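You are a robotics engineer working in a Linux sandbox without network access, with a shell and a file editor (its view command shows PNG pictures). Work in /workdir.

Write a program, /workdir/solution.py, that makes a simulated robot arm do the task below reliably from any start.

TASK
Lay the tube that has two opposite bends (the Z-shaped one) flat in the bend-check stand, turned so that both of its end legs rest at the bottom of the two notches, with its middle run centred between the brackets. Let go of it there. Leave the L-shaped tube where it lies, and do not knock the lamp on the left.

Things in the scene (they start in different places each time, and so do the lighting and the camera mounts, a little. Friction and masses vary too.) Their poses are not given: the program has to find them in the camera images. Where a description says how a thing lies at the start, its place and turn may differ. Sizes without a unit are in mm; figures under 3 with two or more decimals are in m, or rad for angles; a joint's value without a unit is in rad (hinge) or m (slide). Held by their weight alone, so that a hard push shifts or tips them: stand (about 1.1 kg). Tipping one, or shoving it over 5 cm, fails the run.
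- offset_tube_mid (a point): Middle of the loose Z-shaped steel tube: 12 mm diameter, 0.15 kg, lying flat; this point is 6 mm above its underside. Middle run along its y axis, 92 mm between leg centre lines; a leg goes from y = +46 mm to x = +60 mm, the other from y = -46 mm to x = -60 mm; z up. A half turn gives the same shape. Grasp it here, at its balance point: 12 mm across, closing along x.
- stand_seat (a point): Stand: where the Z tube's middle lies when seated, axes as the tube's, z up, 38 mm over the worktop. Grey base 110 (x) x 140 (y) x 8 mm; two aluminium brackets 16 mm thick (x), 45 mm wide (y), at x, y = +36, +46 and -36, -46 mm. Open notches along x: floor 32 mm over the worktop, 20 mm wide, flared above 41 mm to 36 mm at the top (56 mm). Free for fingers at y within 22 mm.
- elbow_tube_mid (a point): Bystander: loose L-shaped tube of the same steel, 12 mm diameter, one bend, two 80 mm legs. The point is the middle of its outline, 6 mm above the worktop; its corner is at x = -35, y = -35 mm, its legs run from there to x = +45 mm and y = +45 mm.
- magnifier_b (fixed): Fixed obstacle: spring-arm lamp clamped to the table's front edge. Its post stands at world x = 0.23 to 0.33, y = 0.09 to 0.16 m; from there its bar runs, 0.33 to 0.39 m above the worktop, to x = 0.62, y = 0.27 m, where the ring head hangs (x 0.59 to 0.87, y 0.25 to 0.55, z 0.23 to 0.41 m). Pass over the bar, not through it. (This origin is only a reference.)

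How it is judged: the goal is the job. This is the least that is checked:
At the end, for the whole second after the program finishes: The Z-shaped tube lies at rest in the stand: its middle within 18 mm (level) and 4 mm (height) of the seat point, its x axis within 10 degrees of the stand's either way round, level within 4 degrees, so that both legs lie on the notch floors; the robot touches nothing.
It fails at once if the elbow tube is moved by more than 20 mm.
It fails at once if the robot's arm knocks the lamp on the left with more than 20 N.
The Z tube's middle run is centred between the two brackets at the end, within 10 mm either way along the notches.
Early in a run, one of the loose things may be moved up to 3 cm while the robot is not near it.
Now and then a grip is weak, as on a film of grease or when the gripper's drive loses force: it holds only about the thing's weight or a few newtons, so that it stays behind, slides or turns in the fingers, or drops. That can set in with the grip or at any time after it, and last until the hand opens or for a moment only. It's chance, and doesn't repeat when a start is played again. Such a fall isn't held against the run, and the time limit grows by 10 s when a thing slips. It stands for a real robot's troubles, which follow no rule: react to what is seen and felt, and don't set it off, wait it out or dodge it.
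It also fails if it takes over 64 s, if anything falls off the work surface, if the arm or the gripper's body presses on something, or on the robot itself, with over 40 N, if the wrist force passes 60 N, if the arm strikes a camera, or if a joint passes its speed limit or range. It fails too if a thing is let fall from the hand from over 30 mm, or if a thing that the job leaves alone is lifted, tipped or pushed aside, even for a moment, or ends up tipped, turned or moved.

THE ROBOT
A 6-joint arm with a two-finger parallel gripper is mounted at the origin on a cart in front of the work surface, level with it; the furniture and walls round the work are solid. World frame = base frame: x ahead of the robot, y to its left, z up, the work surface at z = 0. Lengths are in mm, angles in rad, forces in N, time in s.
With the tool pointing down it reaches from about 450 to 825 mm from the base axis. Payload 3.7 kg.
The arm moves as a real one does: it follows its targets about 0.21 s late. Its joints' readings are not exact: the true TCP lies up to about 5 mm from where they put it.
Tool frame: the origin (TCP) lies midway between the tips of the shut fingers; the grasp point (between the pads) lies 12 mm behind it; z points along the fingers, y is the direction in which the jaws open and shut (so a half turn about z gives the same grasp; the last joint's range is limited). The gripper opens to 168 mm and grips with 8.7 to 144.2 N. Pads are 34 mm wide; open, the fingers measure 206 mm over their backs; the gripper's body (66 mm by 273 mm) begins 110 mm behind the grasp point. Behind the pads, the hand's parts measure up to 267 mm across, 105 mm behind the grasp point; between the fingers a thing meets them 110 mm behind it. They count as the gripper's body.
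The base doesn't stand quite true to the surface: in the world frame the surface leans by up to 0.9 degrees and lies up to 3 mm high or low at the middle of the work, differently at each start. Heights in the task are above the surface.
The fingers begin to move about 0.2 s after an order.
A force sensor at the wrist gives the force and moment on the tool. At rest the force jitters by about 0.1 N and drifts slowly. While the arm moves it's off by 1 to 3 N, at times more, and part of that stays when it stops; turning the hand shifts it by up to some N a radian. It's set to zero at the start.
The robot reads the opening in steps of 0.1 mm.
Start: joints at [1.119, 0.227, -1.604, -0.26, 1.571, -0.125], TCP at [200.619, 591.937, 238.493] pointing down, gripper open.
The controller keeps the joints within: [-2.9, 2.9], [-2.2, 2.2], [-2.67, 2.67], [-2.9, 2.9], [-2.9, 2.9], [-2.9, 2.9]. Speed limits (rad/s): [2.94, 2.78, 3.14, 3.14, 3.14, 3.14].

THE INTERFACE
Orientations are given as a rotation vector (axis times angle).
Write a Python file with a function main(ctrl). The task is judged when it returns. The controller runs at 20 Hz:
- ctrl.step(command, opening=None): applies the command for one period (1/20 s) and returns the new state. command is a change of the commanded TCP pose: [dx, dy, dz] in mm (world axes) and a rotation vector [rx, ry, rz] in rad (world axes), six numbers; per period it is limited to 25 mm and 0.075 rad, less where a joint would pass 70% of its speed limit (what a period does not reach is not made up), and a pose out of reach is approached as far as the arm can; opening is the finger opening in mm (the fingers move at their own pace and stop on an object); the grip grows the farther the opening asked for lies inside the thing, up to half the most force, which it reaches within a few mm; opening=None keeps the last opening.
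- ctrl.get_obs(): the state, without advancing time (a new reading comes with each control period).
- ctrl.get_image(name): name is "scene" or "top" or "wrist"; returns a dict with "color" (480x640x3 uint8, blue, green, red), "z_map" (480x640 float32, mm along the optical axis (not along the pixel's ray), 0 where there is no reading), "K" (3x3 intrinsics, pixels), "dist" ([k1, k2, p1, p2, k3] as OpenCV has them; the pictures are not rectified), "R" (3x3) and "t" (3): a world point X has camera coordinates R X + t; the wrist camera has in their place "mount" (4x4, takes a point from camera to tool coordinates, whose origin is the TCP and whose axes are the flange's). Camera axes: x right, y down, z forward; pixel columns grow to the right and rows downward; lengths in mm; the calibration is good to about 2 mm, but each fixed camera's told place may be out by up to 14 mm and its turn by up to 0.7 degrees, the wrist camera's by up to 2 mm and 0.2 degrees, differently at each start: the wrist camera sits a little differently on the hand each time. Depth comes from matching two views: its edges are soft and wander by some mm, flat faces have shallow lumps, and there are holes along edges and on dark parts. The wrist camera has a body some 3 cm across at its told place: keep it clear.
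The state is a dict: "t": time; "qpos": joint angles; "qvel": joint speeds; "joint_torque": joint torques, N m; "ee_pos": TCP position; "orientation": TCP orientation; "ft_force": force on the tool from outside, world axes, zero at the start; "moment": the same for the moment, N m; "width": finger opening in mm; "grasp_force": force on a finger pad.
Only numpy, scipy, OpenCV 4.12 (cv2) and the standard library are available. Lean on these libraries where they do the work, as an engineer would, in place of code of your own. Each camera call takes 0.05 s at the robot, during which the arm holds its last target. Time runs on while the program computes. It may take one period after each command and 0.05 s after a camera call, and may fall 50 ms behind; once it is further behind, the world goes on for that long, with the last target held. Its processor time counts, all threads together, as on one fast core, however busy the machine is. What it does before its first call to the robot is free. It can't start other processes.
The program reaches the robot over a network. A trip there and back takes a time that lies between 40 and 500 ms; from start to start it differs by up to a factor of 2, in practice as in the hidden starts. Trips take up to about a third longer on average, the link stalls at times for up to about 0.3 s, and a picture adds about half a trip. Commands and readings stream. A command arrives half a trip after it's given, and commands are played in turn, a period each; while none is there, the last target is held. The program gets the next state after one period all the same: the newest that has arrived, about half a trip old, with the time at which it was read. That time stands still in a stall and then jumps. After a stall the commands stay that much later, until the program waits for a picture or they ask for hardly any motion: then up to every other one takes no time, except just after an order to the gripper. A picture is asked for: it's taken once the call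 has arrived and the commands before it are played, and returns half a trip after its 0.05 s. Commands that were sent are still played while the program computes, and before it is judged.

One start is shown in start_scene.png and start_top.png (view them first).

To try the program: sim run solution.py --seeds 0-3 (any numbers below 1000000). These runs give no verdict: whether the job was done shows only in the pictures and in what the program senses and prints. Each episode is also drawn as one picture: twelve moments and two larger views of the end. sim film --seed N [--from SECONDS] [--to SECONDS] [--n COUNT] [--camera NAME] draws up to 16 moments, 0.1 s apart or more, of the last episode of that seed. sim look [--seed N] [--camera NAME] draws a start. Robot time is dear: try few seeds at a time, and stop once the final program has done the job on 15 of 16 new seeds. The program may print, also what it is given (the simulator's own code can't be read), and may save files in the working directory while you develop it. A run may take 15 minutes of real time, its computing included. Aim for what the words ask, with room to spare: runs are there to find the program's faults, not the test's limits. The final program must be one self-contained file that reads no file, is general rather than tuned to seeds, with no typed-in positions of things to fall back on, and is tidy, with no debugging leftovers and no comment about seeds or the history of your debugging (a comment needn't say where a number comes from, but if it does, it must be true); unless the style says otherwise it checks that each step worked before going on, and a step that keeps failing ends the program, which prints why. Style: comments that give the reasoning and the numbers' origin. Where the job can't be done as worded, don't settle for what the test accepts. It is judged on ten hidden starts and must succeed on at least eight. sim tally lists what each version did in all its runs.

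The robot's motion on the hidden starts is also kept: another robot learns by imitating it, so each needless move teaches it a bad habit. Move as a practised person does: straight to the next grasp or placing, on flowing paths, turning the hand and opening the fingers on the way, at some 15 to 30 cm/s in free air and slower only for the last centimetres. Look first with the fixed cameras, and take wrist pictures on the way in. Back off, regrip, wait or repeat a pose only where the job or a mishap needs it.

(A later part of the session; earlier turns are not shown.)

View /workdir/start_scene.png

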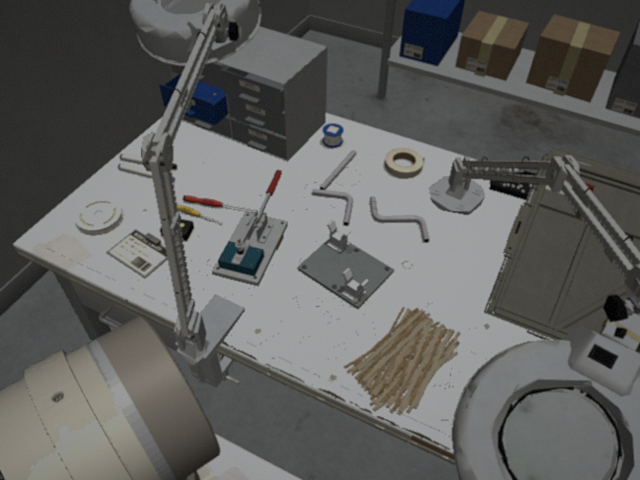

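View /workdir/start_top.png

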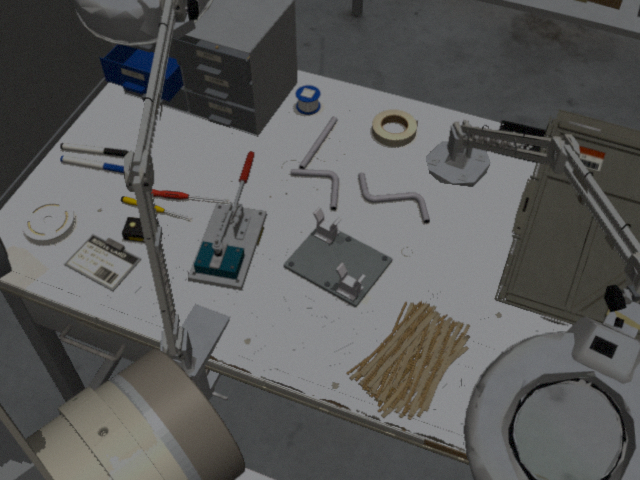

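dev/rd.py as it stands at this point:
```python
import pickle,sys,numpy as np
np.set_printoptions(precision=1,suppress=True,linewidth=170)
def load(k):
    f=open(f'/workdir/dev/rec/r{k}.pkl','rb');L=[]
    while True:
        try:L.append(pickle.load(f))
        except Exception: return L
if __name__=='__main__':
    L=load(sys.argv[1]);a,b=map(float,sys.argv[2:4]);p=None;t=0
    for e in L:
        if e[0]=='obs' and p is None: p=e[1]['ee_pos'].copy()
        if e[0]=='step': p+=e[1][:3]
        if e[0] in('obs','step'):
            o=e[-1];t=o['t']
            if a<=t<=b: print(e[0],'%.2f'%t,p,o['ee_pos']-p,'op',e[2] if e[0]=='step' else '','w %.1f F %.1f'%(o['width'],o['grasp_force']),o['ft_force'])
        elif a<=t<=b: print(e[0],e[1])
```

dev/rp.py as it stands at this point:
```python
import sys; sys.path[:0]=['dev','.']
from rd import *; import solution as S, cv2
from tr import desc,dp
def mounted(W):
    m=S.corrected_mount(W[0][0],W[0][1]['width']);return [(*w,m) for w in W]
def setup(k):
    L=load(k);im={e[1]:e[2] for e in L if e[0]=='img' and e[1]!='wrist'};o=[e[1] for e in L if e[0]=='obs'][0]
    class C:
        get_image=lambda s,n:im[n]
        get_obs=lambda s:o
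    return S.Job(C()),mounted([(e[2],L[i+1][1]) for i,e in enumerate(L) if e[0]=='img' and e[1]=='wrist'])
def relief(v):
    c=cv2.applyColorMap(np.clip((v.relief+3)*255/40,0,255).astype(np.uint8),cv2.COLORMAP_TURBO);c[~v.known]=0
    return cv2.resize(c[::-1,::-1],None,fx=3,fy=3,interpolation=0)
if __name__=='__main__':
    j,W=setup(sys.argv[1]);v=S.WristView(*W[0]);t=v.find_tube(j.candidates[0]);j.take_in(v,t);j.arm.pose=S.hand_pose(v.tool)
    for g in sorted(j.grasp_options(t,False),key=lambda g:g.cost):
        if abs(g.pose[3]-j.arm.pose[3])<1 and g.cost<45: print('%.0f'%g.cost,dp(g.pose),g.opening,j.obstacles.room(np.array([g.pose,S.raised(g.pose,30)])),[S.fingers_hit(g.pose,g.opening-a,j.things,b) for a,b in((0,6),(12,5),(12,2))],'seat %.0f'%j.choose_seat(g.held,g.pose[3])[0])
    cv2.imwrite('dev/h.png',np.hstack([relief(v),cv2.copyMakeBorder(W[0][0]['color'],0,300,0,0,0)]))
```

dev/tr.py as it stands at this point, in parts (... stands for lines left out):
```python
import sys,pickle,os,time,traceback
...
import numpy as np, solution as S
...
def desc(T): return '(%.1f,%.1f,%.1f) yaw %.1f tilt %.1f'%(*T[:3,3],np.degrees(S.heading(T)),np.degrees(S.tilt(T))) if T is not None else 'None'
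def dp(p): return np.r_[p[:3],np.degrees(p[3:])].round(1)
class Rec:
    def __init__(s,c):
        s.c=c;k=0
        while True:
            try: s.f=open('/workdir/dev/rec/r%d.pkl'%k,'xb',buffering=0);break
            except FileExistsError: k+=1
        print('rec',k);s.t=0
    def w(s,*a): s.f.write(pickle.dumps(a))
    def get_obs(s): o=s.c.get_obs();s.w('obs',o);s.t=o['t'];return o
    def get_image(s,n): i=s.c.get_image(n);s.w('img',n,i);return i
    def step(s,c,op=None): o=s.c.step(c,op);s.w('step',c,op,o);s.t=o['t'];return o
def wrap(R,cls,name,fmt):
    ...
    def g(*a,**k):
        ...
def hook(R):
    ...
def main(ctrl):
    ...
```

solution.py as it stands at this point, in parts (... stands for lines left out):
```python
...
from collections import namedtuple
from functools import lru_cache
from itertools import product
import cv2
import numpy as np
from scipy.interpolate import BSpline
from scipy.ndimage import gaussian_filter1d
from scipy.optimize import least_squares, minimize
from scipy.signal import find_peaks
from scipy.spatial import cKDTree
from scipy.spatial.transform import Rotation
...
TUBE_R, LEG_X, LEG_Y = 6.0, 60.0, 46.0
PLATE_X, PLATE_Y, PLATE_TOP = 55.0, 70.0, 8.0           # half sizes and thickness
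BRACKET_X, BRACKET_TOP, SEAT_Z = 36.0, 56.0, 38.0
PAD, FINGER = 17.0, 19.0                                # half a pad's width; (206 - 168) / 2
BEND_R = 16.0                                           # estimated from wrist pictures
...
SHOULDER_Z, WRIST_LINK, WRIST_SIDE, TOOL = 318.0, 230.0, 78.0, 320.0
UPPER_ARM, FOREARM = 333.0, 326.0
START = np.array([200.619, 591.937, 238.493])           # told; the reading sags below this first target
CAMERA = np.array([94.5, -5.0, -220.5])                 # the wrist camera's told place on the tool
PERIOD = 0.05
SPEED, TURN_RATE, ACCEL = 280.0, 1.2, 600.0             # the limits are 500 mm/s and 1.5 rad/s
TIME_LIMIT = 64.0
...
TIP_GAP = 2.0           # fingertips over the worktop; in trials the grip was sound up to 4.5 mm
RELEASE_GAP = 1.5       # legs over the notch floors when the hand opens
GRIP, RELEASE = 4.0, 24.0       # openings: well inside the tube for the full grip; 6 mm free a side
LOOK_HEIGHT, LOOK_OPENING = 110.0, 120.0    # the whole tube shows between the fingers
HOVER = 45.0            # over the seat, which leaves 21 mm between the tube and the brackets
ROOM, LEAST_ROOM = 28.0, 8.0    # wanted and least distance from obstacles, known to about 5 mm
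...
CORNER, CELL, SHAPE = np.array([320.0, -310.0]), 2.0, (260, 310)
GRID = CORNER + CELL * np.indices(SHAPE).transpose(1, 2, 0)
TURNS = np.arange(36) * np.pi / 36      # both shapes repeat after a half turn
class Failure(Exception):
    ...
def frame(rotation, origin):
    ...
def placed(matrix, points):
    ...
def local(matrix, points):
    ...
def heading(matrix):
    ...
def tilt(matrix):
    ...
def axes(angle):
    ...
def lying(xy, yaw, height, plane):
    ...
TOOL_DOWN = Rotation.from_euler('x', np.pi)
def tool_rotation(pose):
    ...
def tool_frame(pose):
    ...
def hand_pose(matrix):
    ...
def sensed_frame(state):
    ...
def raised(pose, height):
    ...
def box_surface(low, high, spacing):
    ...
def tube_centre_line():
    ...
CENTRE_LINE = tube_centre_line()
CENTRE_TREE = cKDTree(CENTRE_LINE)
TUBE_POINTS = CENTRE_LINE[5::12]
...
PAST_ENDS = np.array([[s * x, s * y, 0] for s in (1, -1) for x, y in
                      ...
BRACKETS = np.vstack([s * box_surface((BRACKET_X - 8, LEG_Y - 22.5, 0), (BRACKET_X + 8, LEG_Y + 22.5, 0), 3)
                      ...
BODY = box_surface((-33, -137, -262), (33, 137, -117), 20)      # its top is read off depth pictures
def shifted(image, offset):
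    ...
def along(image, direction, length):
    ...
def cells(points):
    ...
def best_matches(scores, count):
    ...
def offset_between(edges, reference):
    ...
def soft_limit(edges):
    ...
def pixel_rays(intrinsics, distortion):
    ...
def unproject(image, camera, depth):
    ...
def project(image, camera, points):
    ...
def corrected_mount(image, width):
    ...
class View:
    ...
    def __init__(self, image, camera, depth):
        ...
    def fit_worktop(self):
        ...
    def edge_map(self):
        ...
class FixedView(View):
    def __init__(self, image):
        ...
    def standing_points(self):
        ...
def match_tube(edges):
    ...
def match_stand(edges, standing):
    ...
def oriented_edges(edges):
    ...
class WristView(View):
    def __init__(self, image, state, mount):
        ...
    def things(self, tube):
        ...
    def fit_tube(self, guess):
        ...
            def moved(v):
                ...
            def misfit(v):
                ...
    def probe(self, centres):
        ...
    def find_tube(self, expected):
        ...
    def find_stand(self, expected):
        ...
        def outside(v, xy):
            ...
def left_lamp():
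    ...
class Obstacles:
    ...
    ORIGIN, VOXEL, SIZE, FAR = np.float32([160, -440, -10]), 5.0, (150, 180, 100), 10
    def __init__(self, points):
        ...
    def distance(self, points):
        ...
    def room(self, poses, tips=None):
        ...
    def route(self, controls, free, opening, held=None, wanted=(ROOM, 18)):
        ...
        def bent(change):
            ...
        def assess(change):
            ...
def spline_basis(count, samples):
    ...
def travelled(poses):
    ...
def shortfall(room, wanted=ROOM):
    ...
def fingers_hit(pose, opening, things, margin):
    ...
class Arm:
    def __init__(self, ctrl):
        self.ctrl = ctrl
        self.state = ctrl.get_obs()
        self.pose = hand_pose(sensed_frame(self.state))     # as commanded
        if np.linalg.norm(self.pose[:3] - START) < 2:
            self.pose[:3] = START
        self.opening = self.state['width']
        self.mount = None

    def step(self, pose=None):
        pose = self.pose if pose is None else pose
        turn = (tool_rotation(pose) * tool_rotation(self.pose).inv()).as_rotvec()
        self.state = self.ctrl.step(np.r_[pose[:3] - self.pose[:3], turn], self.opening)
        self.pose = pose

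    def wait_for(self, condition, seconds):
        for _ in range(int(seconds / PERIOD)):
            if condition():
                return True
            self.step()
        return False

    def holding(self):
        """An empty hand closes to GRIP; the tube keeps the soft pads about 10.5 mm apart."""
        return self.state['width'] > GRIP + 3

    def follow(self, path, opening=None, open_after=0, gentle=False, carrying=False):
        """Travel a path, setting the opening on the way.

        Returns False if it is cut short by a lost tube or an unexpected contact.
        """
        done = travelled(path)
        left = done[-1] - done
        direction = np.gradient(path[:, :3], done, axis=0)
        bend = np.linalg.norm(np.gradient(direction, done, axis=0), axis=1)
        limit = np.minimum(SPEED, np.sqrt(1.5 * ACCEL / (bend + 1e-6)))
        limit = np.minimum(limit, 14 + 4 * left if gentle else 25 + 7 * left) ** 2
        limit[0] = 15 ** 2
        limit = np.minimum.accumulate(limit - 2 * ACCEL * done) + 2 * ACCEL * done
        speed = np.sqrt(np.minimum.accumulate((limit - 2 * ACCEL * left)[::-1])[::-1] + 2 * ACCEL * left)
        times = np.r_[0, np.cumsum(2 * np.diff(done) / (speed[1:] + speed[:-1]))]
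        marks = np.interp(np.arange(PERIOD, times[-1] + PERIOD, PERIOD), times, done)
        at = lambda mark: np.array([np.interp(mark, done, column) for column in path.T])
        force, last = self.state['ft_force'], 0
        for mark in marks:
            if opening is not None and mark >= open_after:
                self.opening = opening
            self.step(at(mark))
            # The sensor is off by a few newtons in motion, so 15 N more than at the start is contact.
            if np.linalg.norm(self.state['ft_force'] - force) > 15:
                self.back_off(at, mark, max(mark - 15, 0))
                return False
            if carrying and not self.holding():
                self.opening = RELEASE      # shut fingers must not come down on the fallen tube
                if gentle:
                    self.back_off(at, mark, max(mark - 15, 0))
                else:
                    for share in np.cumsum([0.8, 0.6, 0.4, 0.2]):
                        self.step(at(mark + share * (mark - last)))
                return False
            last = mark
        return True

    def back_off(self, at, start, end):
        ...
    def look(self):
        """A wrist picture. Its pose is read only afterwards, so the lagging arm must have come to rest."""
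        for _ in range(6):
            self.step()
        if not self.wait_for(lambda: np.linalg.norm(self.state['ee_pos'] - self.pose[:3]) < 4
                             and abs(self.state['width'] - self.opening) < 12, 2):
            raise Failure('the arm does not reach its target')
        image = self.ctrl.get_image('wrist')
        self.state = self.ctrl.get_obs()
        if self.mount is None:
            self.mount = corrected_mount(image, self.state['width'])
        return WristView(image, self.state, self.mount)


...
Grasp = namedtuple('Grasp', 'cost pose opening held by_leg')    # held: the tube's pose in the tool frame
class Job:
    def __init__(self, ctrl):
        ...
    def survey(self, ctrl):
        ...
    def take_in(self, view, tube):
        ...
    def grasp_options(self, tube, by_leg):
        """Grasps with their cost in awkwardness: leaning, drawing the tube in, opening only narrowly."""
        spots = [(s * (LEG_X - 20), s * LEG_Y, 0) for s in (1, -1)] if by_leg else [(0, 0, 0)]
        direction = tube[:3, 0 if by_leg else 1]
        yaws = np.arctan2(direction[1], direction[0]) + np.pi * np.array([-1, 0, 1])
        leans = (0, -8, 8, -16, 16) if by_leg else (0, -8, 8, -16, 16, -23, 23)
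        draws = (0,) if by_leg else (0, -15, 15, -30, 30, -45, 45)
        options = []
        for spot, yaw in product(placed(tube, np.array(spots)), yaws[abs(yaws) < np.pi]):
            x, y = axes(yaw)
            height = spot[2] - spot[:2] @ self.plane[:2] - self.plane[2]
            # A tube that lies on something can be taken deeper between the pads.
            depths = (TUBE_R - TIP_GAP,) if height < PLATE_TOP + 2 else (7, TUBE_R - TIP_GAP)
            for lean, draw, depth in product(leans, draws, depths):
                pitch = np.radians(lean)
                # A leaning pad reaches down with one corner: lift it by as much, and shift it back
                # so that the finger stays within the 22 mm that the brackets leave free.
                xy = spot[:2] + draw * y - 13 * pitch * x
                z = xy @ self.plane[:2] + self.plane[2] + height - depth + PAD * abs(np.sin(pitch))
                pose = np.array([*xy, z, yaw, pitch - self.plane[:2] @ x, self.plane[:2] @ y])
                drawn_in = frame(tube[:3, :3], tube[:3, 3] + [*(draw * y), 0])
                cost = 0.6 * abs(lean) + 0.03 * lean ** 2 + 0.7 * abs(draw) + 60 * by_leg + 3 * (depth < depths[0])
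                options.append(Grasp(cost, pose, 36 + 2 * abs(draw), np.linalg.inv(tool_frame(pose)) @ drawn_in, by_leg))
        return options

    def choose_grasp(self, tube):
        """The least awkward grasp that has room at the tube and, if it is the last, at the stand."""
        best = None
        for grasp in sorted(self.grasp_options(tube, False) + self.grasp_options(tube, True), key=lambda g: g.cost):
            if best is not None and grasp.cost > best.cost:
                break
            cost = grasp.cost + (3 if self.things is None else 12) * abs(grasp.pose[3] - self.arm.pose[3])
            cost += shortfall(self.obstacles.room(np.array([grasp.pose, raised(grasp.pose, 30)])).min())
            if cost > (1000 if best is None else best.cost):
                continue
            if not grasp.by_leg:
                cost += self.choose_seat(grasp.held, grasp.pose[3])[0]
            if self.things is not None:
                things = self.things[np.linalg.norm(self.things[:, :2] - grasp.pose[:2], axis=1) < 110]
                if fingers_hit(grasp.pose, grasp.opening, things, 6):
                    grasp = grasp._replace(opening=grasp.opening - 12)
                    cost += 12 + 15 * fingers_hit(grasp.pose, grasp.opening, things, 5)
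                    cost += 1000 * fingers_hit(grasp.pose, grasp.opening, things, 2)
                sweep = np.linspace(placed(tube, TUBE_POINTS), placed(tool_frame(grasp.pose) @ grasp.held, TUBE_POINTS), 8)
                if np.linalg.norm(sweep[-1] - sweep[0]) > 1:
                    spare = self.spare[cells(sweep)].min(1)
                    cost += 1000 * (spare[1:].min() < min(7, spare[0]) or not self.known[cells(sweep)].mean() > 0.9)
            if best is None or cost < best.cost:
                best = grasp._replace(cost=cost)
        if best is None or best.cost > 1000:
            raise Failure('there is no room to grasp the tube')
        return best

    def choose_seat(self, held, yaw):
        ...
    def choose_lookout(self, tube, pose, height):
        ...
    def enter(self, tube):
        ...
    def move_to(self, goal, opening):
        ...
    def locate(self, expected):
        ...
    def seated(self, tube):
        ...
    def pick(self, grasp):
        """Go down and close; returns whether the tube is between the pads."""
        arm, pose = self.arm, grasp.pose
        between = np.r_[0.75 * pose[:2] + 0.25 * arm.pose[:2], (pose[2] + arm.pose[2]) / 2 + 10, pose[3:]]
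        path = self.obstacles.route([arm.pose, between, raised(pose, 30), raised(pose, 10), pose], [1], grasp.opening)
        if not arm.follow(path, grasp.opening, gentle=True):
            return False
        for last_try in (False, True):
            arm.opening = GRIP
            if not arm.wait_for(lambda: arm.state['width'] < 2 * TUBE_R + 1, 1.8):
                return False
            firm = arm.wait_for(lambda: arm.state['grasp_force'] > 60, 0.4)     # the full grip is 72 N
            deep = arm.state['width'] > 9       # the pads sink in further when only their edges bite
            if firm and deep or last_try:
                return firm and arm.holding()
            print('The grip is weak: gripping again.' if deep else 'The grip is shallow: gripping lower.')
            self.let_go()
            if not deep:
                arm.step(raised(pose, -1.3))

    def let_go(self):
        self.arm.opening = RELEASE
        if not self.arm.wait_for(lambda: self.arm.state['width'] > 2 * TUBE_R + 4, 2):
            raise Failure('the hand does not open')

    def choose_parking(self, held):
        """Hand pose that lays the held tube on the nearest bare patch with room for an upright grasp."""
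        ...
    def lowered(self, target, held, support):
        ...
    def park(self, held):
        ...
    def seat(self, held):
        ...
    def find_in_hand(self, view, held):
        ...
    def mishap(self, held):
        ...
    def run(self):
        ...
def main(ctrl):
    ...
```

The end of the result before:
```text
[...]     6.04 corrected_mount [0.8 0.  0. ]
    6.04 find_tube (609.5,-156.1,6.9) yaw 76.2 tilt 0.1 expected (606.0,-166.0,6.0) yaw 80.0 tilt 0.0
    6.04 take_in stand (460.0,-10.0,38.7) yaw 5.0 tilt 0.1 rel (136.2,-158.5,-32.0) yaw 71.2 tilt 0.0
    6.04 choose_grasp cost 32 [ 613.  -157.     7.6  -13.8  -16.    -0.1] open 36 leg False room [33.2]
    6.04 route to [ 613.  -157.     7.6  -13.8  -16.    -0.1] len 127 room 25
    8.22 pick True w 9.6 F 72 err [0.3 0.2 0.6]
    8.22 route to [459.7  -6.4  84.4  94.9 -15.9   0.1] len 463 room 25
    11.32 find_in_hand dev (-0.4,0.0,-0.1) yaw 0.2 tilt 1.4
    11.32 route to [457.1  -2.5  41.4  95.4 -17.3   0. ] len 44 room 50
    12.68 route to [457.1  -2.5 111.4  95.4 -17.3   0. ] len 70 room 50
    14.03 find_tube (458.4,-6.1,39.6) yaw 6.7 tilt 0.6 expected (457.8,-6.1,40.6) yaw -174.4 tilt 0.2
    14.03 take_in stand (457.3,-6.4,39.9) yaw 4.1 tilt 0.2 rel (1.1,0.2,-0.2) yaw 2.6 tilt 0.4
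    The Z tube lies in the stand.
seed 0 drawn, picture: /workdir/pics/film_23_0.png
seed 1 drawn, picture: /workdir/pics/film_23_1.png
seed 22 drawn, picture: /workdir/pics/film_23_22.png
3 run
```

```bash
cd /workdir; python3 dev/rd.py 6 6.7 10; python3 dev/rp.py 6 | head -30; sim film --seed 1 --from 6.8 --to 8.6 --n 9 --camera wrist
```

View /workdir/pics/film_23_22.png

```text
step 6.72 [654.1 -15.5   7.4] [-1.   2.2 13.5] op 36 w 36.1 F 0.0 [-1.6 -0.2 -0.2]
step 6.78 [654.1 -15.5   7.3] [-1.2  2.  10.8] op 36 w 36.1 F 0.0 [-1.9  0.7 -1.1]
step 6.85 [654.1 -15.5   7.3] [-0.9  1.6  7.8] op 4.0 w 36.1 F 0.0 [-1.5  0.8 -0.9]
step 6.91 [654.1 -15.5   7.3] [-0.4  1.3  6.3] op 4.0 w 36.1 F 0.0 [-1.6  0.4 -0.5]
step 6.96 [654.1 -15.5   7.3] [-0.   1.1  5.2] op 4.0 w 36.1 F 0.0 [-1.7  0.8 -0. ]
step 7.00 [654.1 -15.5   7.3] [0.2 1.  4.3] op 4.0 w 36.1 F 0.0 [-1.3  0.4 -0.2]
step 7.04 [654.1 -15.5   7.3] [0.2 0.9 3.5] op 4.0 w 36.1 F 0.0 [-1.   0.6 -0.4]
step 7.09 [654.1 -15.5   7.3] [0.2 0.9 2.8] op 4.0 w 36.1 F 0.0 [-1.3  0.4 -0.4]
step 7.15 [654.1 -15.5   7.3] [0.2 0.8 2.3] op 4.0 w 36.1 F 0.0 [-1.4  0.6 -0.2]
step 7.20 [654.1 -15.5   7.3] [0.3 0.8 2.1] op 4.0 w 32.6 F 0.0 [-1.5  0.4 -0.3]
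step 7.25 [654.1 -15.5   7.3] [0.4 0.8 2. ] op 4.0 w 26.4 F 0.0 [-1.4  0.3 -0.2]
step 7.31 [654.1 -15.5   7.3] [0.5 0.7 2. ] op 4.0 w 17.8 F 0.0 [-1.4  0.4  0.1]
step 7.35 [654.1 -15.5   7.3] [0.5 0.7 1.9] op 4.0 w 11.5 F 4.1 [-1.1 -2.1 -0.8]
step 7.39 [654.1 -15.5   7.3] [0.6 0.6 2.1] op 4.0 w 9.2 F 72.2 [-2.7  0.4  2.4]
msg 7.39 pick True w 9.2 F 72 err [0.4 0.2 1.5]
msg 7.39 route to [511.3 -54.7  86.1 -90.9 -15.9  -0.6] len 267 room 25
step 7.62 [654.1 -15.5   8.8] [ 3.  -0.5  3.1] op 4.0 w 5.3 F 31.0 [-4.1 -1.2 29.7]
step 7.67 [654.1 -15.5   8.4] [ 3.9 -1.   4.7] op 4.0 w 4.5 F 18.0 [-0.6 -2.5 28.4]
step 7.72 [654.1 -15.5   7.9] [ 4.2 -1.   5.4] op 4.0 w 4.4 F 18.6 [-1.9 -1.7 29.9]
step 7.78 [654.1 -15.5   7.5] [ 4.3 -1.1  6. ] op 4.0 w 4.4 F 17.9 [-0.9 -1.1 27.8]
step 7.83 [654.1 -15.5   7.3] [ 4.3 -1.1  6.4] op 4.0 w 4.2 F 15.2 [-0.7 -0.6 23.1]
msg 7.83 route to [655.2 -14.8 117.1 -30.1 -15.5  -0.2] len 109 room 27
step 7.87 [654.1 -15.5   8.8] [ 4.3 -1.1  4.9] op 4.0 w 4.2 F 14.4 [-0.5 -0.4 21.7]
step 7.92 [654.1 -15.5  11.8] [ 4.2 -1.   2. ] op 4.0 w 4.2 F 14.0 [-1.3 -0.5 21.2]
step 7.96 [654.1 -15.5  16.3] [ 4.2 -1.  -2.5] op 4.0 w 4.2 F 14.3 [-1.7 -0.5 22. ]
step 7.98 [654.1 -15.5  22.3] [ 4.2 -1.1 -8.5] op 4.0 w 4.2 F 14.3 [-1.7 -0.6 22.2]
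step 8.05 [654.1 -15.5  29.8] [  4.2  -1.1 -16. ] op 4.0 w 4.2 F 14.3 [-1.6 -0.4 22.2]
step 8.08 [654.1 -15.5  38.8] [  4.1  -1.1 -25. ] op 4.0 w 4.2 F 13.8 [-0.1 -0.6 21.1]
step 8.16 [654.2 -15.5  49.3] [  3.4  -0.8 -35.2] op 4.0 w 4.2 F 9.2 [ 0.8  0.6 13.4]
step 8.22 [654.3 -15.4  61.3] [  1.7  -0.1 -46.4] op 4.0 w 4.1 F 1.4 [-0.2  2.1  0.7]
step 8.27 [654.3 -15.4  56.8] [  0.1   0.1 -40.2] op 4.0 w 4.1 F 0.0 [-2.   0.4 -2.4]
step 8.32 [654.2 -15.5  52.3] [ -0.9   0.2 -31.7] op 4.0 w 3.9 F 0.0 [-2.5  0.4 -2.5]
step 8.38 [654.2 -15.5  48.6] [ -0.9   0.2 -20.1] op 4.0 w 3.9 F 0.0 [-1.6  0.4 -0.6]
step 8.42 [654.2 -15.5  46.3] [ -0.5   0.2 -10.7] op 4.0 w 3.9 F 0.0 [-1.5  0.5 -0.5]
0 [651.1 -13.3   3.2 -30.1   0.5  -0.2] 36 [50. 50.] [np.True_, np.True_, np.False_] seat 5
7 [652.7 -14.2   5.5 -30.1  -7.5  -0.2] 36 [50. 50.] [np.True_, np.True_, np.False_] seat 5
7 [649.5 -12.4   5.6 -30.1   8.5  -0.2] 36 [50. 50.] [np.True_, np.True_, np.False_] seat 5
10 [643.6 -26.3   3.2 -30.1   0.5  -0.2] 66 [50. 50.] [np.True_, np.True_, np.True_] seat 5
10 [658.6  -0.3   3.1 -30.1   0.5  -0.2] 66 [50. 50.] [np.True_, np.True_, np.False_] seat 5
17 [645.2 -27.2   5.6 -30.1  -7.5  -0.2] 66 [50. 50.] [np.True_, np.True_, np.True_] seat 5
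17 [660.2  -1.2   5.5 -30.1  -7.5  -0.2] 66 [50. 50.] [np.True_, np.True_, np.False_] seat 5
17 [642.  -25.4   5.6 -30.1   8.5  -0.2] 66 [50. 50.] [np.True_, np.True_, np.True_] seat 5
17 [657.1   0.6   5.5 -30.1   8.5  -0.2] 66 [50. 50.] [np.True_, np.True_, np.False_] seat 5
17 [654.3 -15.1   7.8 -30.1 -15.5  -0.2] 36 [32.4 32.4] [np.False_, np.False_, np.False_] seat 9
17 [648.  -11.5   7.9 -30.1  16.5  -0.2] 36 [36.1 44.4] [np.True_, np.False_, np.False_] seat 5
21 [636.1 -39.3   3.3 -30.1   0.5  -0.2] 96 [50. 50.] [np.True_, np.True_, np.True_] seat 5
21 [666.2  12.6   3.1 -30.1   0.5  -0.2] 96 [50. 50.] [np.True_, np.True_, np.False_] seat 5
28 [637.6 -40.2   5.6 -30.1  -7.5  -0.2] 96 [50. 50.] [np.True_, np.True_, np.True_] seat 5
28 [667.7  11.7   5.4 -30.1  -7.5  -0.2] 96 [50. 50.] [np.True_, np.True_, np.False_] seat 5
28 [634.5 -38.4   5.7 -30.1   8.5  -0.2] 96 [46.4 50. ] [np.True_, np.True_, np.True_] seat 5
28 [664.6  13.6   5.5 -30.1   8.5  -0.2] 96 [50. 50.] [np.True_, np.True_, np.False_] seat 5
28 [646.7 -28.1   7.9 -30.1 -15.5  -0.2] 66 [38.4 37.4] [np.True_, np.True_, np.True_] seat 9
28 [661.8  -2.2   7.8 -30.1 -15.5  -0.2] 66 [32.4 32.8] [np.False_, np.False_, np.False_] seat 9
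28 [640.5 -24.5   7.9 -30.1  16.5  -0.2] 66 [29.2 33.5] [np.True_, np.True_, np.False_] seat 5
28 [655.5   1.5   7.8 -30.1  16.5  -0.2] 66 [49. 50.] [np.True_, np.False_, np.False_] seat 5
30 [655.6 -15.9   9.8 -30.1 -22.5  -0.2] 36 [15. 10.] [np.False_, np.False_, np.False_] seat 10
30 [646.6 -10.7   9.9 -30.1  23.5  -0.2] 36 [20.  28.7] [np.True_, np.False_, np.False_] seat 5
31 [628.5 -52.2   3.3 -30.1   0.5  -0.2] 126 [50. 50.] [np.True_, np.True_, np.True_] seat 5
31 [673.7  25.6   3.  -30.1   0.5  -0.2] 126 [50. 50.] [np.True_, np.True_, np.False_] seat 5
38 [630.1 -53.2   5.7 -30.1  -7.5  -0.2] 126 [50. 50.] [np.True_, np.True_, np.True_] seat 5
38 [675.3  24.7   5.4 -30.1  -7.5  -0.2] 126 [50. 50.] [np.True_, np.True_, np.False_] seat 5
38 [627.  -51.3   5.7 -30.1   8.5  -0.2] 126 [47.4 50. ] [np.True_, np.True_, np.True_] seat 5
38 [672.1  26.5   5.4 -30.1   8.5  -0.2] 126 [50. 50.] [np.True_, np.True_, np.False_] seat 5
38 [639.2 -41.1   7.9 -30.1 -15.5  -0.2] 96 [40.  39.4] [np.True_, np.True_, np.True_] seat 9
picture: /workdir/pics/part_1_1.png
```

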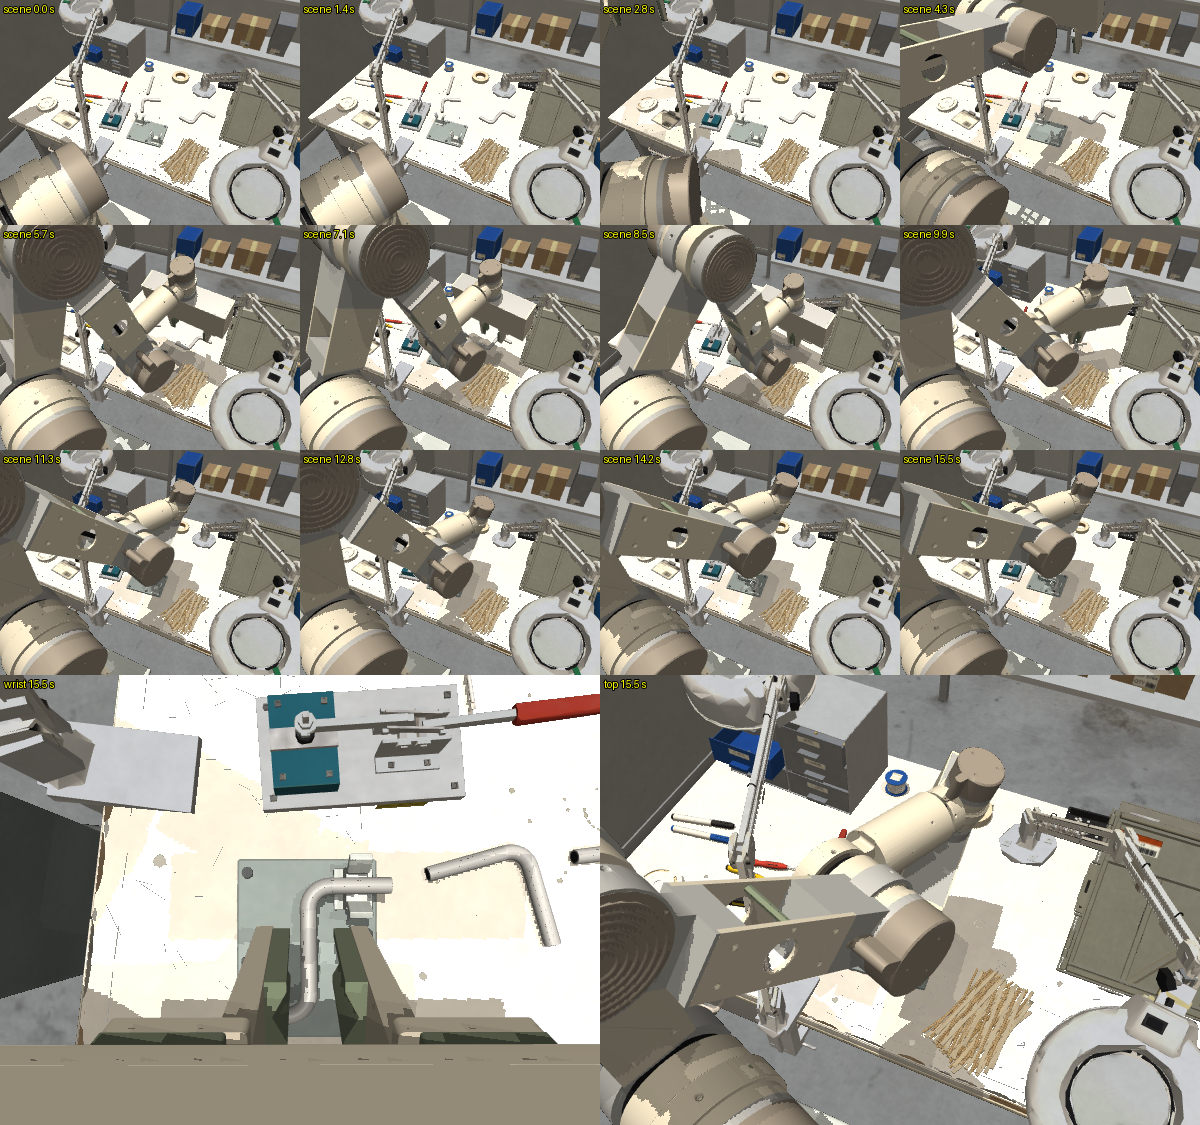

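```bash
cd /workdir; cat > dev/ed.py <<'E'
s=open('/workdir/solution.py').read()
def rep(a,b):
    global s
    assert s.count(a)==1,(s.count(a),a)
    s=s.replace(a,b)
def between(a,b,new):
    global s
    i=s.index(a);j=s.index(b,i);s=s[:i]+new+s[j:]
def save(): open('/workdir/solution.py','w').write(s)
E
python3 - <<'E'
import sys; sys.path.insert(0,'/workdir/dev')
from ed import *
rep('''        force, last = self.state['ft_force'], 0
''','''        # The sensor is off by a few newtons in motion, so it takes 15 N to tell a contact.
        most_force, last = max(15, self.force() + 8), 0
''')
rep('''            # The sensor is off by a few newtons in motion, so 15 N more than at the start is contact.
            if np.linalg.norm(self.state['ft_force'] - force) > 15:
''','''            if self.force() > most_force:
''')
rep('''    def holding(self):''','''    def force(self):
        return np.linalg.norm(self.state['ft_force'] - self.free_force)

    def holding(self):''')
rep('''        self.mount = None
''','''        self.free_force = self.state['ft_force']    # the drifting reading in free air, renewed at each look
        self.mount = None
''')
rep('''        if self.mount is None:''','''        self.free_force = self.state['ft_force']
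        if self.mount is None:''')
rep('''    def wait_for(self''','''    def hold(self, periods):
        for _ in range(periods):
            self.step()

    def wait_for(self''')
rep('''        for _ in range(6):
            self.step()
''','''        self.hold(6)
''')
between("        for last_try in","    def let_go",'''        for last_try in (False, True):
            # Friction in the joints leaves the hand up to 2 mm high for a moment. Upright pads can
            # start closing meanwhile; the corner of a leaning pad would squeeze the tube out.
            slack = 3.0 if abs(pose[4]) < 0.05 and not last_try else 1.0
            arm.wait_for(lambda: arm.state['ee_pos'][2] - arm.pose[2] < slack, 1.2)
            arm.opening = GRIP
            if not arm.wait_for(lambda: arm.state['width'] < 2 * TUBE_R + 1, 1.8):
                return False
            arm.wait_for(lambda: arm.state['grasp_force'] > 60 or not arm.holding(), 0.4)
            arm.hold(2)
            firm = arm.state['grasp_force'] > 60    # the full grip is 72 N
            deep = arm.state['width'] > 9           # the pads sink in further when only their edges bite
            if firm and deep or last_try:
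                return firm and arm.holding()
            print('The grip is weak: gripping again.' if deep else 'The grip is shallow: gripping lower.')
            self.let_go()
            if not deep:
                arm.step(raised(pose, -1.2))

''')
rep('''for s in (1, -1)] if by_leg else [(0, 0, 0)]
''','''for s in (1, -1)] if by_leg else [(0, 0, 0)]
        slides = (0,) if by_leg else (0, -5, 5)     # as far as the 22 mm left free by the brackets allow
''')
rep('''            for lean, draw, depth in product(leans, draws, depths):
''','''            for (lean, slide), draw, depth in product([(0, s) for s in slides] + [(a, 0) for a in leans], draws, depths):
''')
rep("leans = (0, -8, 8, -16, 16) if by_leg else (0, -8, 8, -16, 16, -23, 23)","leans = (-8, 8, -15, 15) if by_leg else (-8, 8, -15, 15, -22, 22)")
rep("draw * y - 13 * pitch * x","draw * y + (slide - 13 * pitch) * x")
rep('''                # so that the finger stays within the 22 mm that the brackets leave free.''','''                # so that the finger will still fit between the brackets.''')
rep("cost = 0.6 * abs(lean) + 0.03 * lean ** 2 + 0.7 * abs(draw) + 60 * by_leg + 3 * (depth < depths[0])","cost = (abs(lean) + 0.05 * lean ** 2 + 0.7 * abs(draw) + abs(slide)\n                        + 60 * by_leg + 3 * (depth < depths[0]))")
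rep("cost += 12 + 15 * fingers_hit","cost += 8 + 15 * fingers_hit")
save()
E
sim run dev/tr.py --seeds 1,2,5,13,18 | grep -v "route\|picture"
```

```text
seed 1: ran (13.86 s, 0.69 s of it while the program computed)
  peaks (forces smoothed over 0.04 s; joint_speed as a share of its limit): {'wrist_N': 3.99, 'joint_speed': 0.34}
  printed:
    rec 9
    0.75 choose_grasp cost 11 [650.  12.   2. -25.   0.   0.] open 36 leg False room [50.]
    5.44 corrected_mount [0.5 0.  2.7]
    5.44 find_tube (650.6,-13.1,7.0) yaw 59.6 tilt 0.6 expected (650.0,12.0,6.0) yaw 65.0 tilt 0.0
    5.44 take_in stand (511.2,-50.8,40.3) yaw -1.2 tilt 0.6 rel (138.9,40.5,-32.0) yaw 60.8 tilt 0.0
    5.44 choose_grasp cost 11 [646.3 -10.6   3.1 -30.4   0.5  -0.2] open 36 leg False room [50.]
    7.69 pick True w 10.5 F 72 err [ 0.2 -0.   0.2]
    9.89 find_in_hand dev (0.5,-1.1,-0.4) yaw -0.5 tilt 0.2
    12.38 find_tube (511.7,-51.6,40.3) yaw -0.6 tilt 0.8 expected (512.0,-52.2,41.9) yaw -0.9 tilt 0.5
    12.38 take_in stand (512.0,-52.1,40.7) yaw -1.0 tilt 0.5 rel (-0.3,0.4,-0.4) yaw 0.4 tilt 0.4
    The Z tube lies in the stand.
seed 2: ran (7.13 s, 0.72 s of it while the program computed)
  peaks (forces smoothed over 0.04 s; joint_speed as a share of its limit): {'wrist_N': 1.83, 'joint_speed': 0.23}
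  printed:
    rec 11
    0.78 choose_grasp cost 131 [604.8 189.1   8.4 100.  -22.    0. ] open 126 leg False room [15.]
    5.50 corrected_mount [1.2 0.  2.5]
    5.50 find_tube (653.5,186.7,9.9) yaw 8.8 tilt 0.8 expected (650.0,192.0,6.0) yaw 10.0 tilt 0.0
    5.50 take_in stand (534.0,-84.0,37.9) yaw 165.0 tilt 0.8 rel (-45.3,-292.0,-32.0) yaw -156.2 tilt 0.0
    Stopped: there is no room to grasp the tube.
seed 5: ran (18.32 s, 1.22 s of it while the program computed)
  peaks (forces smoothed over 0.04 s; joint_speed as a share of its limit): {'wrist_N': 2.54, 'joint_speed': 0.43}
  printed:
    rec 10
    1.05 choose_grasp cost 29 [ 647.4 -155.2    4.4  140.     8.     0. ] open 36 leg False room [34.3]
    6.22 corrected_mount [-1.3  0.   0. ]
    6.22 find_tube (670.0,-168.6,4.0) yaw 49.1 tilt 1.0 expected (646.0,-154.0,6.0) yaw 50.0 tilt 0.0
    6.22 take_in stand (454.0,-10.0,37.5) yaw 175.0 tilt 1.0 rel (-228.9,139.7,-32.0) yaw -125.9 tilt 0.0
    6.22 choose_grasp cost 49 [ 672.6 -170.9    4.3  139.1   14.6   -0.9] open 36 leg False room [26.5]
    8.96 pick True w 9.8 F 72 err [ 0.1 -0.1  0.1]
    14.04 find_in_hand dev (1.8,-0.8,0.7) yaw 0.2 tilt 0.5
    16.81 find_tube (450.7,-7.7,38.3) yaw 171.6 tilt 0.6 expected (451.3,-8.2,39.6) yaw 171.4 tilt 0.9
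    16.81 take_in stand (451.2,-7.7,38.5) yaw 171.7 tilt 0.9 rel (0.5,0.0,-0.2) yaw -0.1 tilt 0.2
    The Z tube lies in the stand.
seed 13: ran (33.09 s, 1.89 s of it while the program computed)
  peaks (forces smoothed over 0.04 s; joint_speed as a share of its limit): {'wrist_N': 15.27, 'joint_speed': 0.48}
  printed:
    rec 12
    0.64 choose_grasp cost 44 [664.  89.   2.   0.   0.   0.] open 126 leg False room [26.9]
    5.67 corrected_mount [-0.2  0.   2.1]
    5.67 find_tube (666.3,127.2,9.8) yaw 91.4 tilt 0.3 expected (664.0,134.0,6.0) yaw 90.0 tilt 0.0
    5.67 take_in stand (578.2,-118.7,41.1) yaw 170.7 tilt 0.3 rel (-47.4,-256.7,-32.0) yaw -79.3 tilt 0.0
    5.67 choose_grasp cost 79 [713.2  88.3   5.5 -88.6   0.3  -0.2] open 36 leg True room [50.]
    9.36 pick True w 10.9 F 72 err [0.2 0.1 0.2]
    11.36 choose_grasp cost 40 [656.5  77.3   7.8   1.4   0.2   0.3] open 36 leg False room [38.1]
    14.04 find_tube (656.9,78.3,10.2) yaw 91.8 tilt 0.3 expected (656.5,77.3,11.8) yaw 91.4 tilt 0.3
    14.04 take_in stand (578.5,-118.3,41.6) yaw 170.5 tilt 0.3 rel (-45.1,-206.7,-32.0) yaw -78.8 tilt 0.0
    14.04 choose_grasp cost 21 [656.9  78.3   6.2   1.8   0.2   0.3] open 36 leg False room [38.4]
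    16.38 pick True w 10.2 F 72 err [0.2 0.1 0.3]
    The tube slipped out of the fingers.
    18.38 find_tube (656.9,77.3,10.8) yaw 91.5 tilt 0.3 expected (654.7,74.4,10.2) yaw 93.9 tilt 0.3
    18.38 take_in stand (578.5,-118.3,41.6) yaw 170.5 tilt 0.3 rel (-45.3,-205.7,-31.5) yaw -79.0 tilt 0.0
    18.38 choose_grasp cost 23 [656.9  77.3   6.8   1.5   0.1   0.3] open 36 leg False room [38.4]
    20.86 pick True w 10.1 F 72 err [0.2 0.  0.3]
    The hand met something: laying the tube down.
    24.22 find_tube (656.9,74.9,10.8) yaw 91.5 tilt 0.3 expected (656.1,77.4,43.3) yaw 91.5 tilt 0.4
    24.22 take_in stand (578.5,-118.3,41.6) yaw 170.5 tilt 0.3 rel (-45.6,-203.4,-31.4) yaw -79.0 tilt 0.0
    24.22 choose_grasp cost 21 [656.9  74.9   6.8   1.5   0.2   0.2] open 36 leg False room [43.]
    26.56 pick True w 10.1 F 72 err [ 0.2 -0.1  0.3]
    29.12 find_in_hand dev (-1.8,-0.2,-1.7) yaw -0.9 tilt 0.2
    31.62 find_tube (581.3,-117.8,41.2) yaw 171.4 tilt 0.7 expected (581.5,-117.7,42.8) yaw 170.8 tilt 0.4
    31.62 take_in stand (581.2,-117.5,41.9) yaw 170.3 tilt 0.4 rel (-0.2,0.3,-0.7) yaw 1.1 tilt 0.4
    The Z tube lies in the stand.
seed 18: ran (15.03 s, 0.65 s of it while the program computed)
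  peaks (forces smoothed over 0.04 s; joint_speed as a share of its limit): {'wrist_N': 3.54, 'joint_speed': 0.36}
  printed:
    rec 13
    0.74 choose_grasp cost 28 [577.3 -74.8   2.   25.    0.    0. ] open 96 leg False room [32.4]
    5.85 corrected_mount [1.4 0.  2. ]
    5.85 find_tube (591.3,-105.3,9.1) yaw 110.5 tilt 1.0 expected (590.0,-102.0,6.0) yaw 115.0 tilt 0.0
    5.85 take_in stand (447.3,-25.6,38.9) yaw 163.8 tilt 1.0 rel (-160.1,36.5,-32.0) yaw -53.3 tilt 0.0
    5.85 choose_grasp cost 27 [580.8 -77.2   5.   20.5  -1.   -0.2] open 96 leg False room [32.]
    8.57 pick True w 10.5 F 72 err [ 0.1 -0.   0.1]
    10.76 find_in_hand dev (-1.5,-0.7,0.5) yaw -0.8 tilt 0.2
    13.47 find_tube (446.3,-25.2,39.0) yaw 164.0 tilt 1.5 expected (447.1,-25.4,40.7) yaw 164.1 tilt 1.0
    13.47 take_in stand (447.3,-25.4,39.5) yaw 163.7 tilt 0.9 rel (1.0,0.0,-0.4) yaw 0.3 tilt 0.6
    The Z tube lies in the stand.
5 run
```

```bash
cd /workdir; python3 dev/rd.py 12 15.9 17.2 | cut -c1-130; python3 dev/rd.py 12 20.6 22.6| cut -c1-130; python3 dev/rd.py 10 8.9 9.2 | grep msg; python3 dev/rp.py 11 | awk '!/\[0\. 0\.\]/' | head -30;  cp dev/h.png dev/h2.png; sim film --seed 13 --from 20.6 --to 22.1 --n 6 --camera wrist
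```

View /workdir/dev/h2.png

```text
step 15.93 [656.9  78.2   6.1] [0.3 0.2 0.7] op 4.0 w 36.1 F 0.0 [ 0.5  0.5 -0.1]
step 15.98 [656.9  78.2   6.1] [0.3 0.2 0.7] op 4.0 w 36.1 F 0.0 [ 0.6  0.5 -0. ]
step 16.03 [656.9  78.2   6.1] [0.3 0.2 0.6] op 4.0 w 35.5 F 0.0 [0.7 0.6 0.1]
step 16.08 [656.9  78.2   6.1] [0.3 0.2 0.5] op 4.0 w 30.7 F 0.0 [ 0.6  0.5 -0. ]
step 16.12 [656.9  78.2   6.1] [0.3 0.2 0.5] op 4.0 w 25.3 F 0.0 [0.7 0.5 0. ]
step 16.15 [656.9  78.2   6.1] [0.2 0.2 0.4] op 4.0 w 21.6 F 0.0 [0.8 0.5 0.1]
step 16.19 [656.9  78.2   6.1] [0.2 0.3 0.3] op 4.0 w 15.3 F 0.3 [ 0.6  3.9 -0. ]
step 16.28 [656.9  78.2   6.1] [0.3 0.2 0.4] op 4.0 w 10.4 F 72.1 [-0.7  0.2  2.6]
step 16.33 [656.9  78.2   6.1] [0.3 0.2 0.4] op 4.0 w 10.2 F 72.1 [-0.8  0.3  3.2]
step 16.38 [656.9  78.2   6.1] [0.3 0.2 0.4] op 4.0 w 10.2 F 72.1 [-0.9  0.2  3.3]
msg 16.38 pick True w 10.2 F 72 err [0.2 0.1 0.3]
msg 16.38 route to [ 578.5 -118.3   82.6   80.5   -0.2    0.2] len 363 room 33
step 16.43 [656.9  78.2   7.6] [ 0.6  0.2 -0.9] op 4.0 w 10.5 F 30.5 [1.7 0.  9.8]
step 16.48 [656.9  78.2  10.6] [ 0.5  0.2 -4. ] op 4.0 w 11.5 F 5.7 [ 0.4  0.5 -0.1]
step 16.53 [656.9  78.2  15.1] [ 0.5  0.2 -8.6] op 4.0 w 11.8 F 3.7 [0.5 0.4 0.2]
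step 16.58 [656.9  78.2  21. ] [  0.4   0.2 -14.6] op 4.0 w 11.8 F 3.5 [0.8 0.1 0.4]
step 16.63 [656.7  77.7  27.1] [  0.5   0.7 -20.7] op 4.0 w 11.8 F 3.5 [1.1 0.2 0.4]
step 16.68 [656.   76.   34.2] [  0.7   2.4 -28.1] op 4.0 w 11.8 F 3.5 [1.2 0.1 0.1]
step 16.73 [655.   73.5  42.7] [  1.3   4.9 -36.5] op 4.0 w 11.8 F 3.5 [ 1.1  0.3 -1.3]
step 16.75 [653.7  70.2  52.5] [  2.3   8.2 -46. ] op 4.0 w 11.8 F 3.5 [ 0.9  0.  -1.3]
step 16.79 [652.2  66.6  62.4] [  3.3  11.8 -54.7] op 4.0 w 11.7 F 3.3 [ 1.   0.  -1.1]
step 16.88 [650.6  62.5  70.7] [  4.4  16.  -57. ] op 4.0 w 6.4 F 0.0 [ 0.7  0.5 -1.6]
step 16.93 [648.8  58.   76.3] [  6.   20.3 -57.4] op 24.0 w 4.8 F 0.0 [ 1.9  0.3 -0.3]
step 16.96 [647.4  54.5  79.6] [  7.3  23.5 -57.6] op 24.0 w 4.5 F 0.0 [ 1.1  1.1 -1.2]
step 16.99 [646.5  52.2  81.4] [  8.3  25.2 -54.8] op 24.0 w 4.2 F 0.0 [ 0.6  1.4 -0.8]
step 17.07 [646.   51.1  82.2] [  8.6  23.4 -41.9] op 24.0 w 4.1 F 0.0 [-0.2  2.4 -0.1]
msg 17.07 route to [654.7  74.4 120.2  12.6   0.1   0.3] len 45 room 26
step 17.12 [646.3  51.8  83.5] [  8.1  19.9 -33.9] op 120.0 w 4.1 F 0.0 [ 0.3  0.4 -0.2]
step 17.18 [646.9  53.4  86. ] [  6.9  14.5 -25.7] op 120.0 w 3.9 F 0.0 [-0.3  1.4  0.6]
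step 20.65 [656.9  77.2   6.6] [0.2 0.1 0.4] op 4.0 w 19.1 F 0.0 [ 0.7  0.4 -0.1]
step 20.70 [656.9  77.2   6.6] [0.2 0.2 0.3] op 4.0 w 11.5 F 13.0 [0.4 1.1 0.4]
step 20.76 [656.9  77.2   6.6] [0.2 0.2 0.3] op 4.0 w 10.2 F 72.1 [-0.7 -0.1  3.1]
step 20.79 [656.9  77.2   6.6] [0.3 0.2 0.4] op 4.0 w 10.1 F 72.1 [-0.9  0.   3.5]
step 20.86 [656.9  77.2   6.6] [0.3 0.2 0.4] op 4.0 w 10.1 F 72.1 [-1.1  0.1  3.8]
msg 20.86 pick True w 10.1 F 72 err [0.2 0.  0.3]
msg 20.86 route to [ 578.5 -118.3   82.6   80.5   -0.2    0.2] len 364 room 33
step 20.91 [656.9  77.2   8.1] [ 1.1  0.2 -0.4] op 4.0 w 9.5 F 32.6 [ 3.   0.1 19.9]
step 20.96 [656.9  77.2   7.7] [1.4 0.2 0.3] op 4.0 w 10.4 F 19.7 [ 1.7  0.5 11.8]
step 21.01 [656.9  77.2   7.2] [1.3 0.2 0.6] op 4.0 w 10.8 F 18.5 [0.7 0.  5.3]
step 21.05 [656.9  77.2   6.9] [1.3 0.2 1. ] op 4.0 w 10.9 F 18.4 [0.4 0.1 5.8]
step 21.07 [656.9  77.2   6.6] [1.3 0.2 1.2] op 4.0 w 10.9 F 18.4 [0.5 0.1 5.9]
msg 21.07 route to [656.9  77.3   8.3   1.5   0.1   0.3] len 72 room 32
step 21.16 [656.9  77.2   8.2] [ 1.2  0.2 -0.4] op 4.0 w 10.9 F 18.4 [2.1 0.  7.1]
step 21.21 [656.9  77.2  11.2] [ 1.1  0.2 -3.3] op 4.0 w 10.9 F 18.4 [ 2.1 -0.   6.3]
step 21.26 [656.9  77.2  15.6] [ 1.1  0.2 -7.8] op 4.0 w 10.9 F 18.4 [ 1.5 -0.1  6.6]
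step 21.29 [656.9  77.2  21.6] [  1.1   0.2 -13.8] op 4.0 w 10.9 F 18.4 [ 1.4 -0.   6.6]
step 21.36 [656.9  77.2  28.7] [  1.1   0.2 -20.9] op 4.0 w 10.9 F 18.4 [ 1.5 -0.1  6.6]
step 21.41 [656.9  77.2  34.5] [  0.9   0.2 -26.7] op 4.0 w 10.9 F 18.4 [ 1.8 -0.4  5.6]
step 21.46 [656.9  77.2  38.9] [  0.3   0.2 -30.6] op 4.0 w 10.7 F 18.5 [ 0.9 -0.8  5.2]
step 21.51 [656.9  77.2  41.7] [ -0.1   0.2 -31.8] op 4.0 w 9.2 F 19.3 [ 0.2 -1.9 13.3]
step 21.51 [656.9  77.2  43. ] [ -0.1   0.2 -33.1] op 4.0 w 9.2 F 19.3 [ 0.2 -1.9 13.3]
step 21.51 [656.9  77.2  42.9] [ -0.1   0.2 -32.9] op 4.0 w 9.2 F 19.3 [ 0.2 -1.9 13.3]
step 21.51 [656.9  77.2  41.2] [ -0.1   0.2 -31.2] op 4.0 w 9.2 F 19.3 [ 0.2 -1.9 13.3]
step 21.51 [656.9  77.2  38. ] [ -0.1   0.2 -28. ] op 4.0 w 9.2 F 19.3 [ 0.2 -1.9 13.3]
step 21.51 [656.9  77.2  33.3] [ -0.1   0.2 -23.4] op 4.0 w 9.2 F 19.3 [ 0.2 -1.9 13.3]
step 21.80 [656.9  77.2  28.1] [1.3 0.2 8.6] op 4.0 w 3.9 F 0.0 [0.9 0.4 2.2]
step 21.85 [656.9  77.2  32.6] [1.5 0.2 6.2] op 24.0 w 3.9 F 0.0 [0.9 0.3 1.4]
step 21.90 [656.9  77.2  37.1] [1.1 0.2 2. ] op 24.0 w 3.9 F 0.0 [0.8 0.4 0.8]
step 21.95 [656.9  77.2  40.9] [ 0.3  0.2 -2.3] op 24.0 w 3.9 F 0.0 [0.4 0.6 0.2]
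step 21.99 [656.9  77.2  43.1] [-0.5  0.2 -4.8] op 24.0 w 3.9 F 0.0 [ 0.5  0.5 -0.5]
step 22.06 [656.9  77.2  43.1] [-0.9  0.2 -4.2] op 24.0 w 3.9 F 0.0 [ 0.6  0.5 -0.7]
step 22.11 [656.9  77.2  43.1] [-0.5  0.2 -3. ] op 24.0 w 3.9 F 0.0 [ 0.9 -0.   0.1]
step 22.16 [656.9  77.2  43.1] [-0.1  0.2 -2.3] op 24.0 w 3.9 F 0.0 [0.9 0.4 0.7]
step 22.21 [656.9  77.2  43.1] [ 0.5  0.2 -2.3] op 24.0 w 3.9 F 0.0 [0.8 0.4 1. ]
step 22.25 [656.9  77.2  43.1] [ 1.4  0.2 -3.1] op 24.0 w 3.9 F 0.0 [1.1 0.6 1.6]
step 22.31 [656.9  77.2  43.1] [ 1.6  0.2 -5.9] op 24.0 w 3.9 F 0.0 [ 1.7 -0.   0.8]
step 22.35 [656.9  77.2  43.1] [ 0.5  0.2 -8.4] op 24.0 w 3.9 F 0.0 [ 0.4  0.7 -1.8]
step 22.41 [656.9  77.2  43.1] [-0.7  0.2 -9.7] op 24.0 w 4.5 F 0.0 [ 0.4  0.6 -1.4]
step 22.44 [656.9  77.2  43.1] [-1.1  0.2 -9.3] op 24.0 w 7.4 F 0.0 [ 0.4  0.5 -1.5]
step 22.49 [656.9  77.2  43.1] [-1.3  0.2 -7.5] op 24.0 w 13.6 F 0.0 [ 0.3  0.9 -0.8]
step 22.56 [656.9  77.2  43.1] [-0.7  0.2 -3.8] op 24.0 w 21.2 F 0.0 [0.2 0.9 0.3]
msg 22.56 route to [656.1  52.4 153.3   1.5   0.1   0.3] len 114 room 23
msg 8.96 pick True w 9.8 F 72 err [ 0.1 -0.1  0.1]
msg 8.96 route to [454.3  -6.6  83.  -94.7  15.9   0.2] len 971 room 23
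37 [667.8 192.4  10.4  98.8 -15.7  -0.4] 66 [0. 5.] [np.True_, np.True_, np.True_] seat 2
37 [638.2 187.8  10.2  98.8 -15.7  -0.4] 66 [0. 5.] [np.True_, np.True_, np.True_] seat 2
picture: /workdir/pics/part_2_13.png
```

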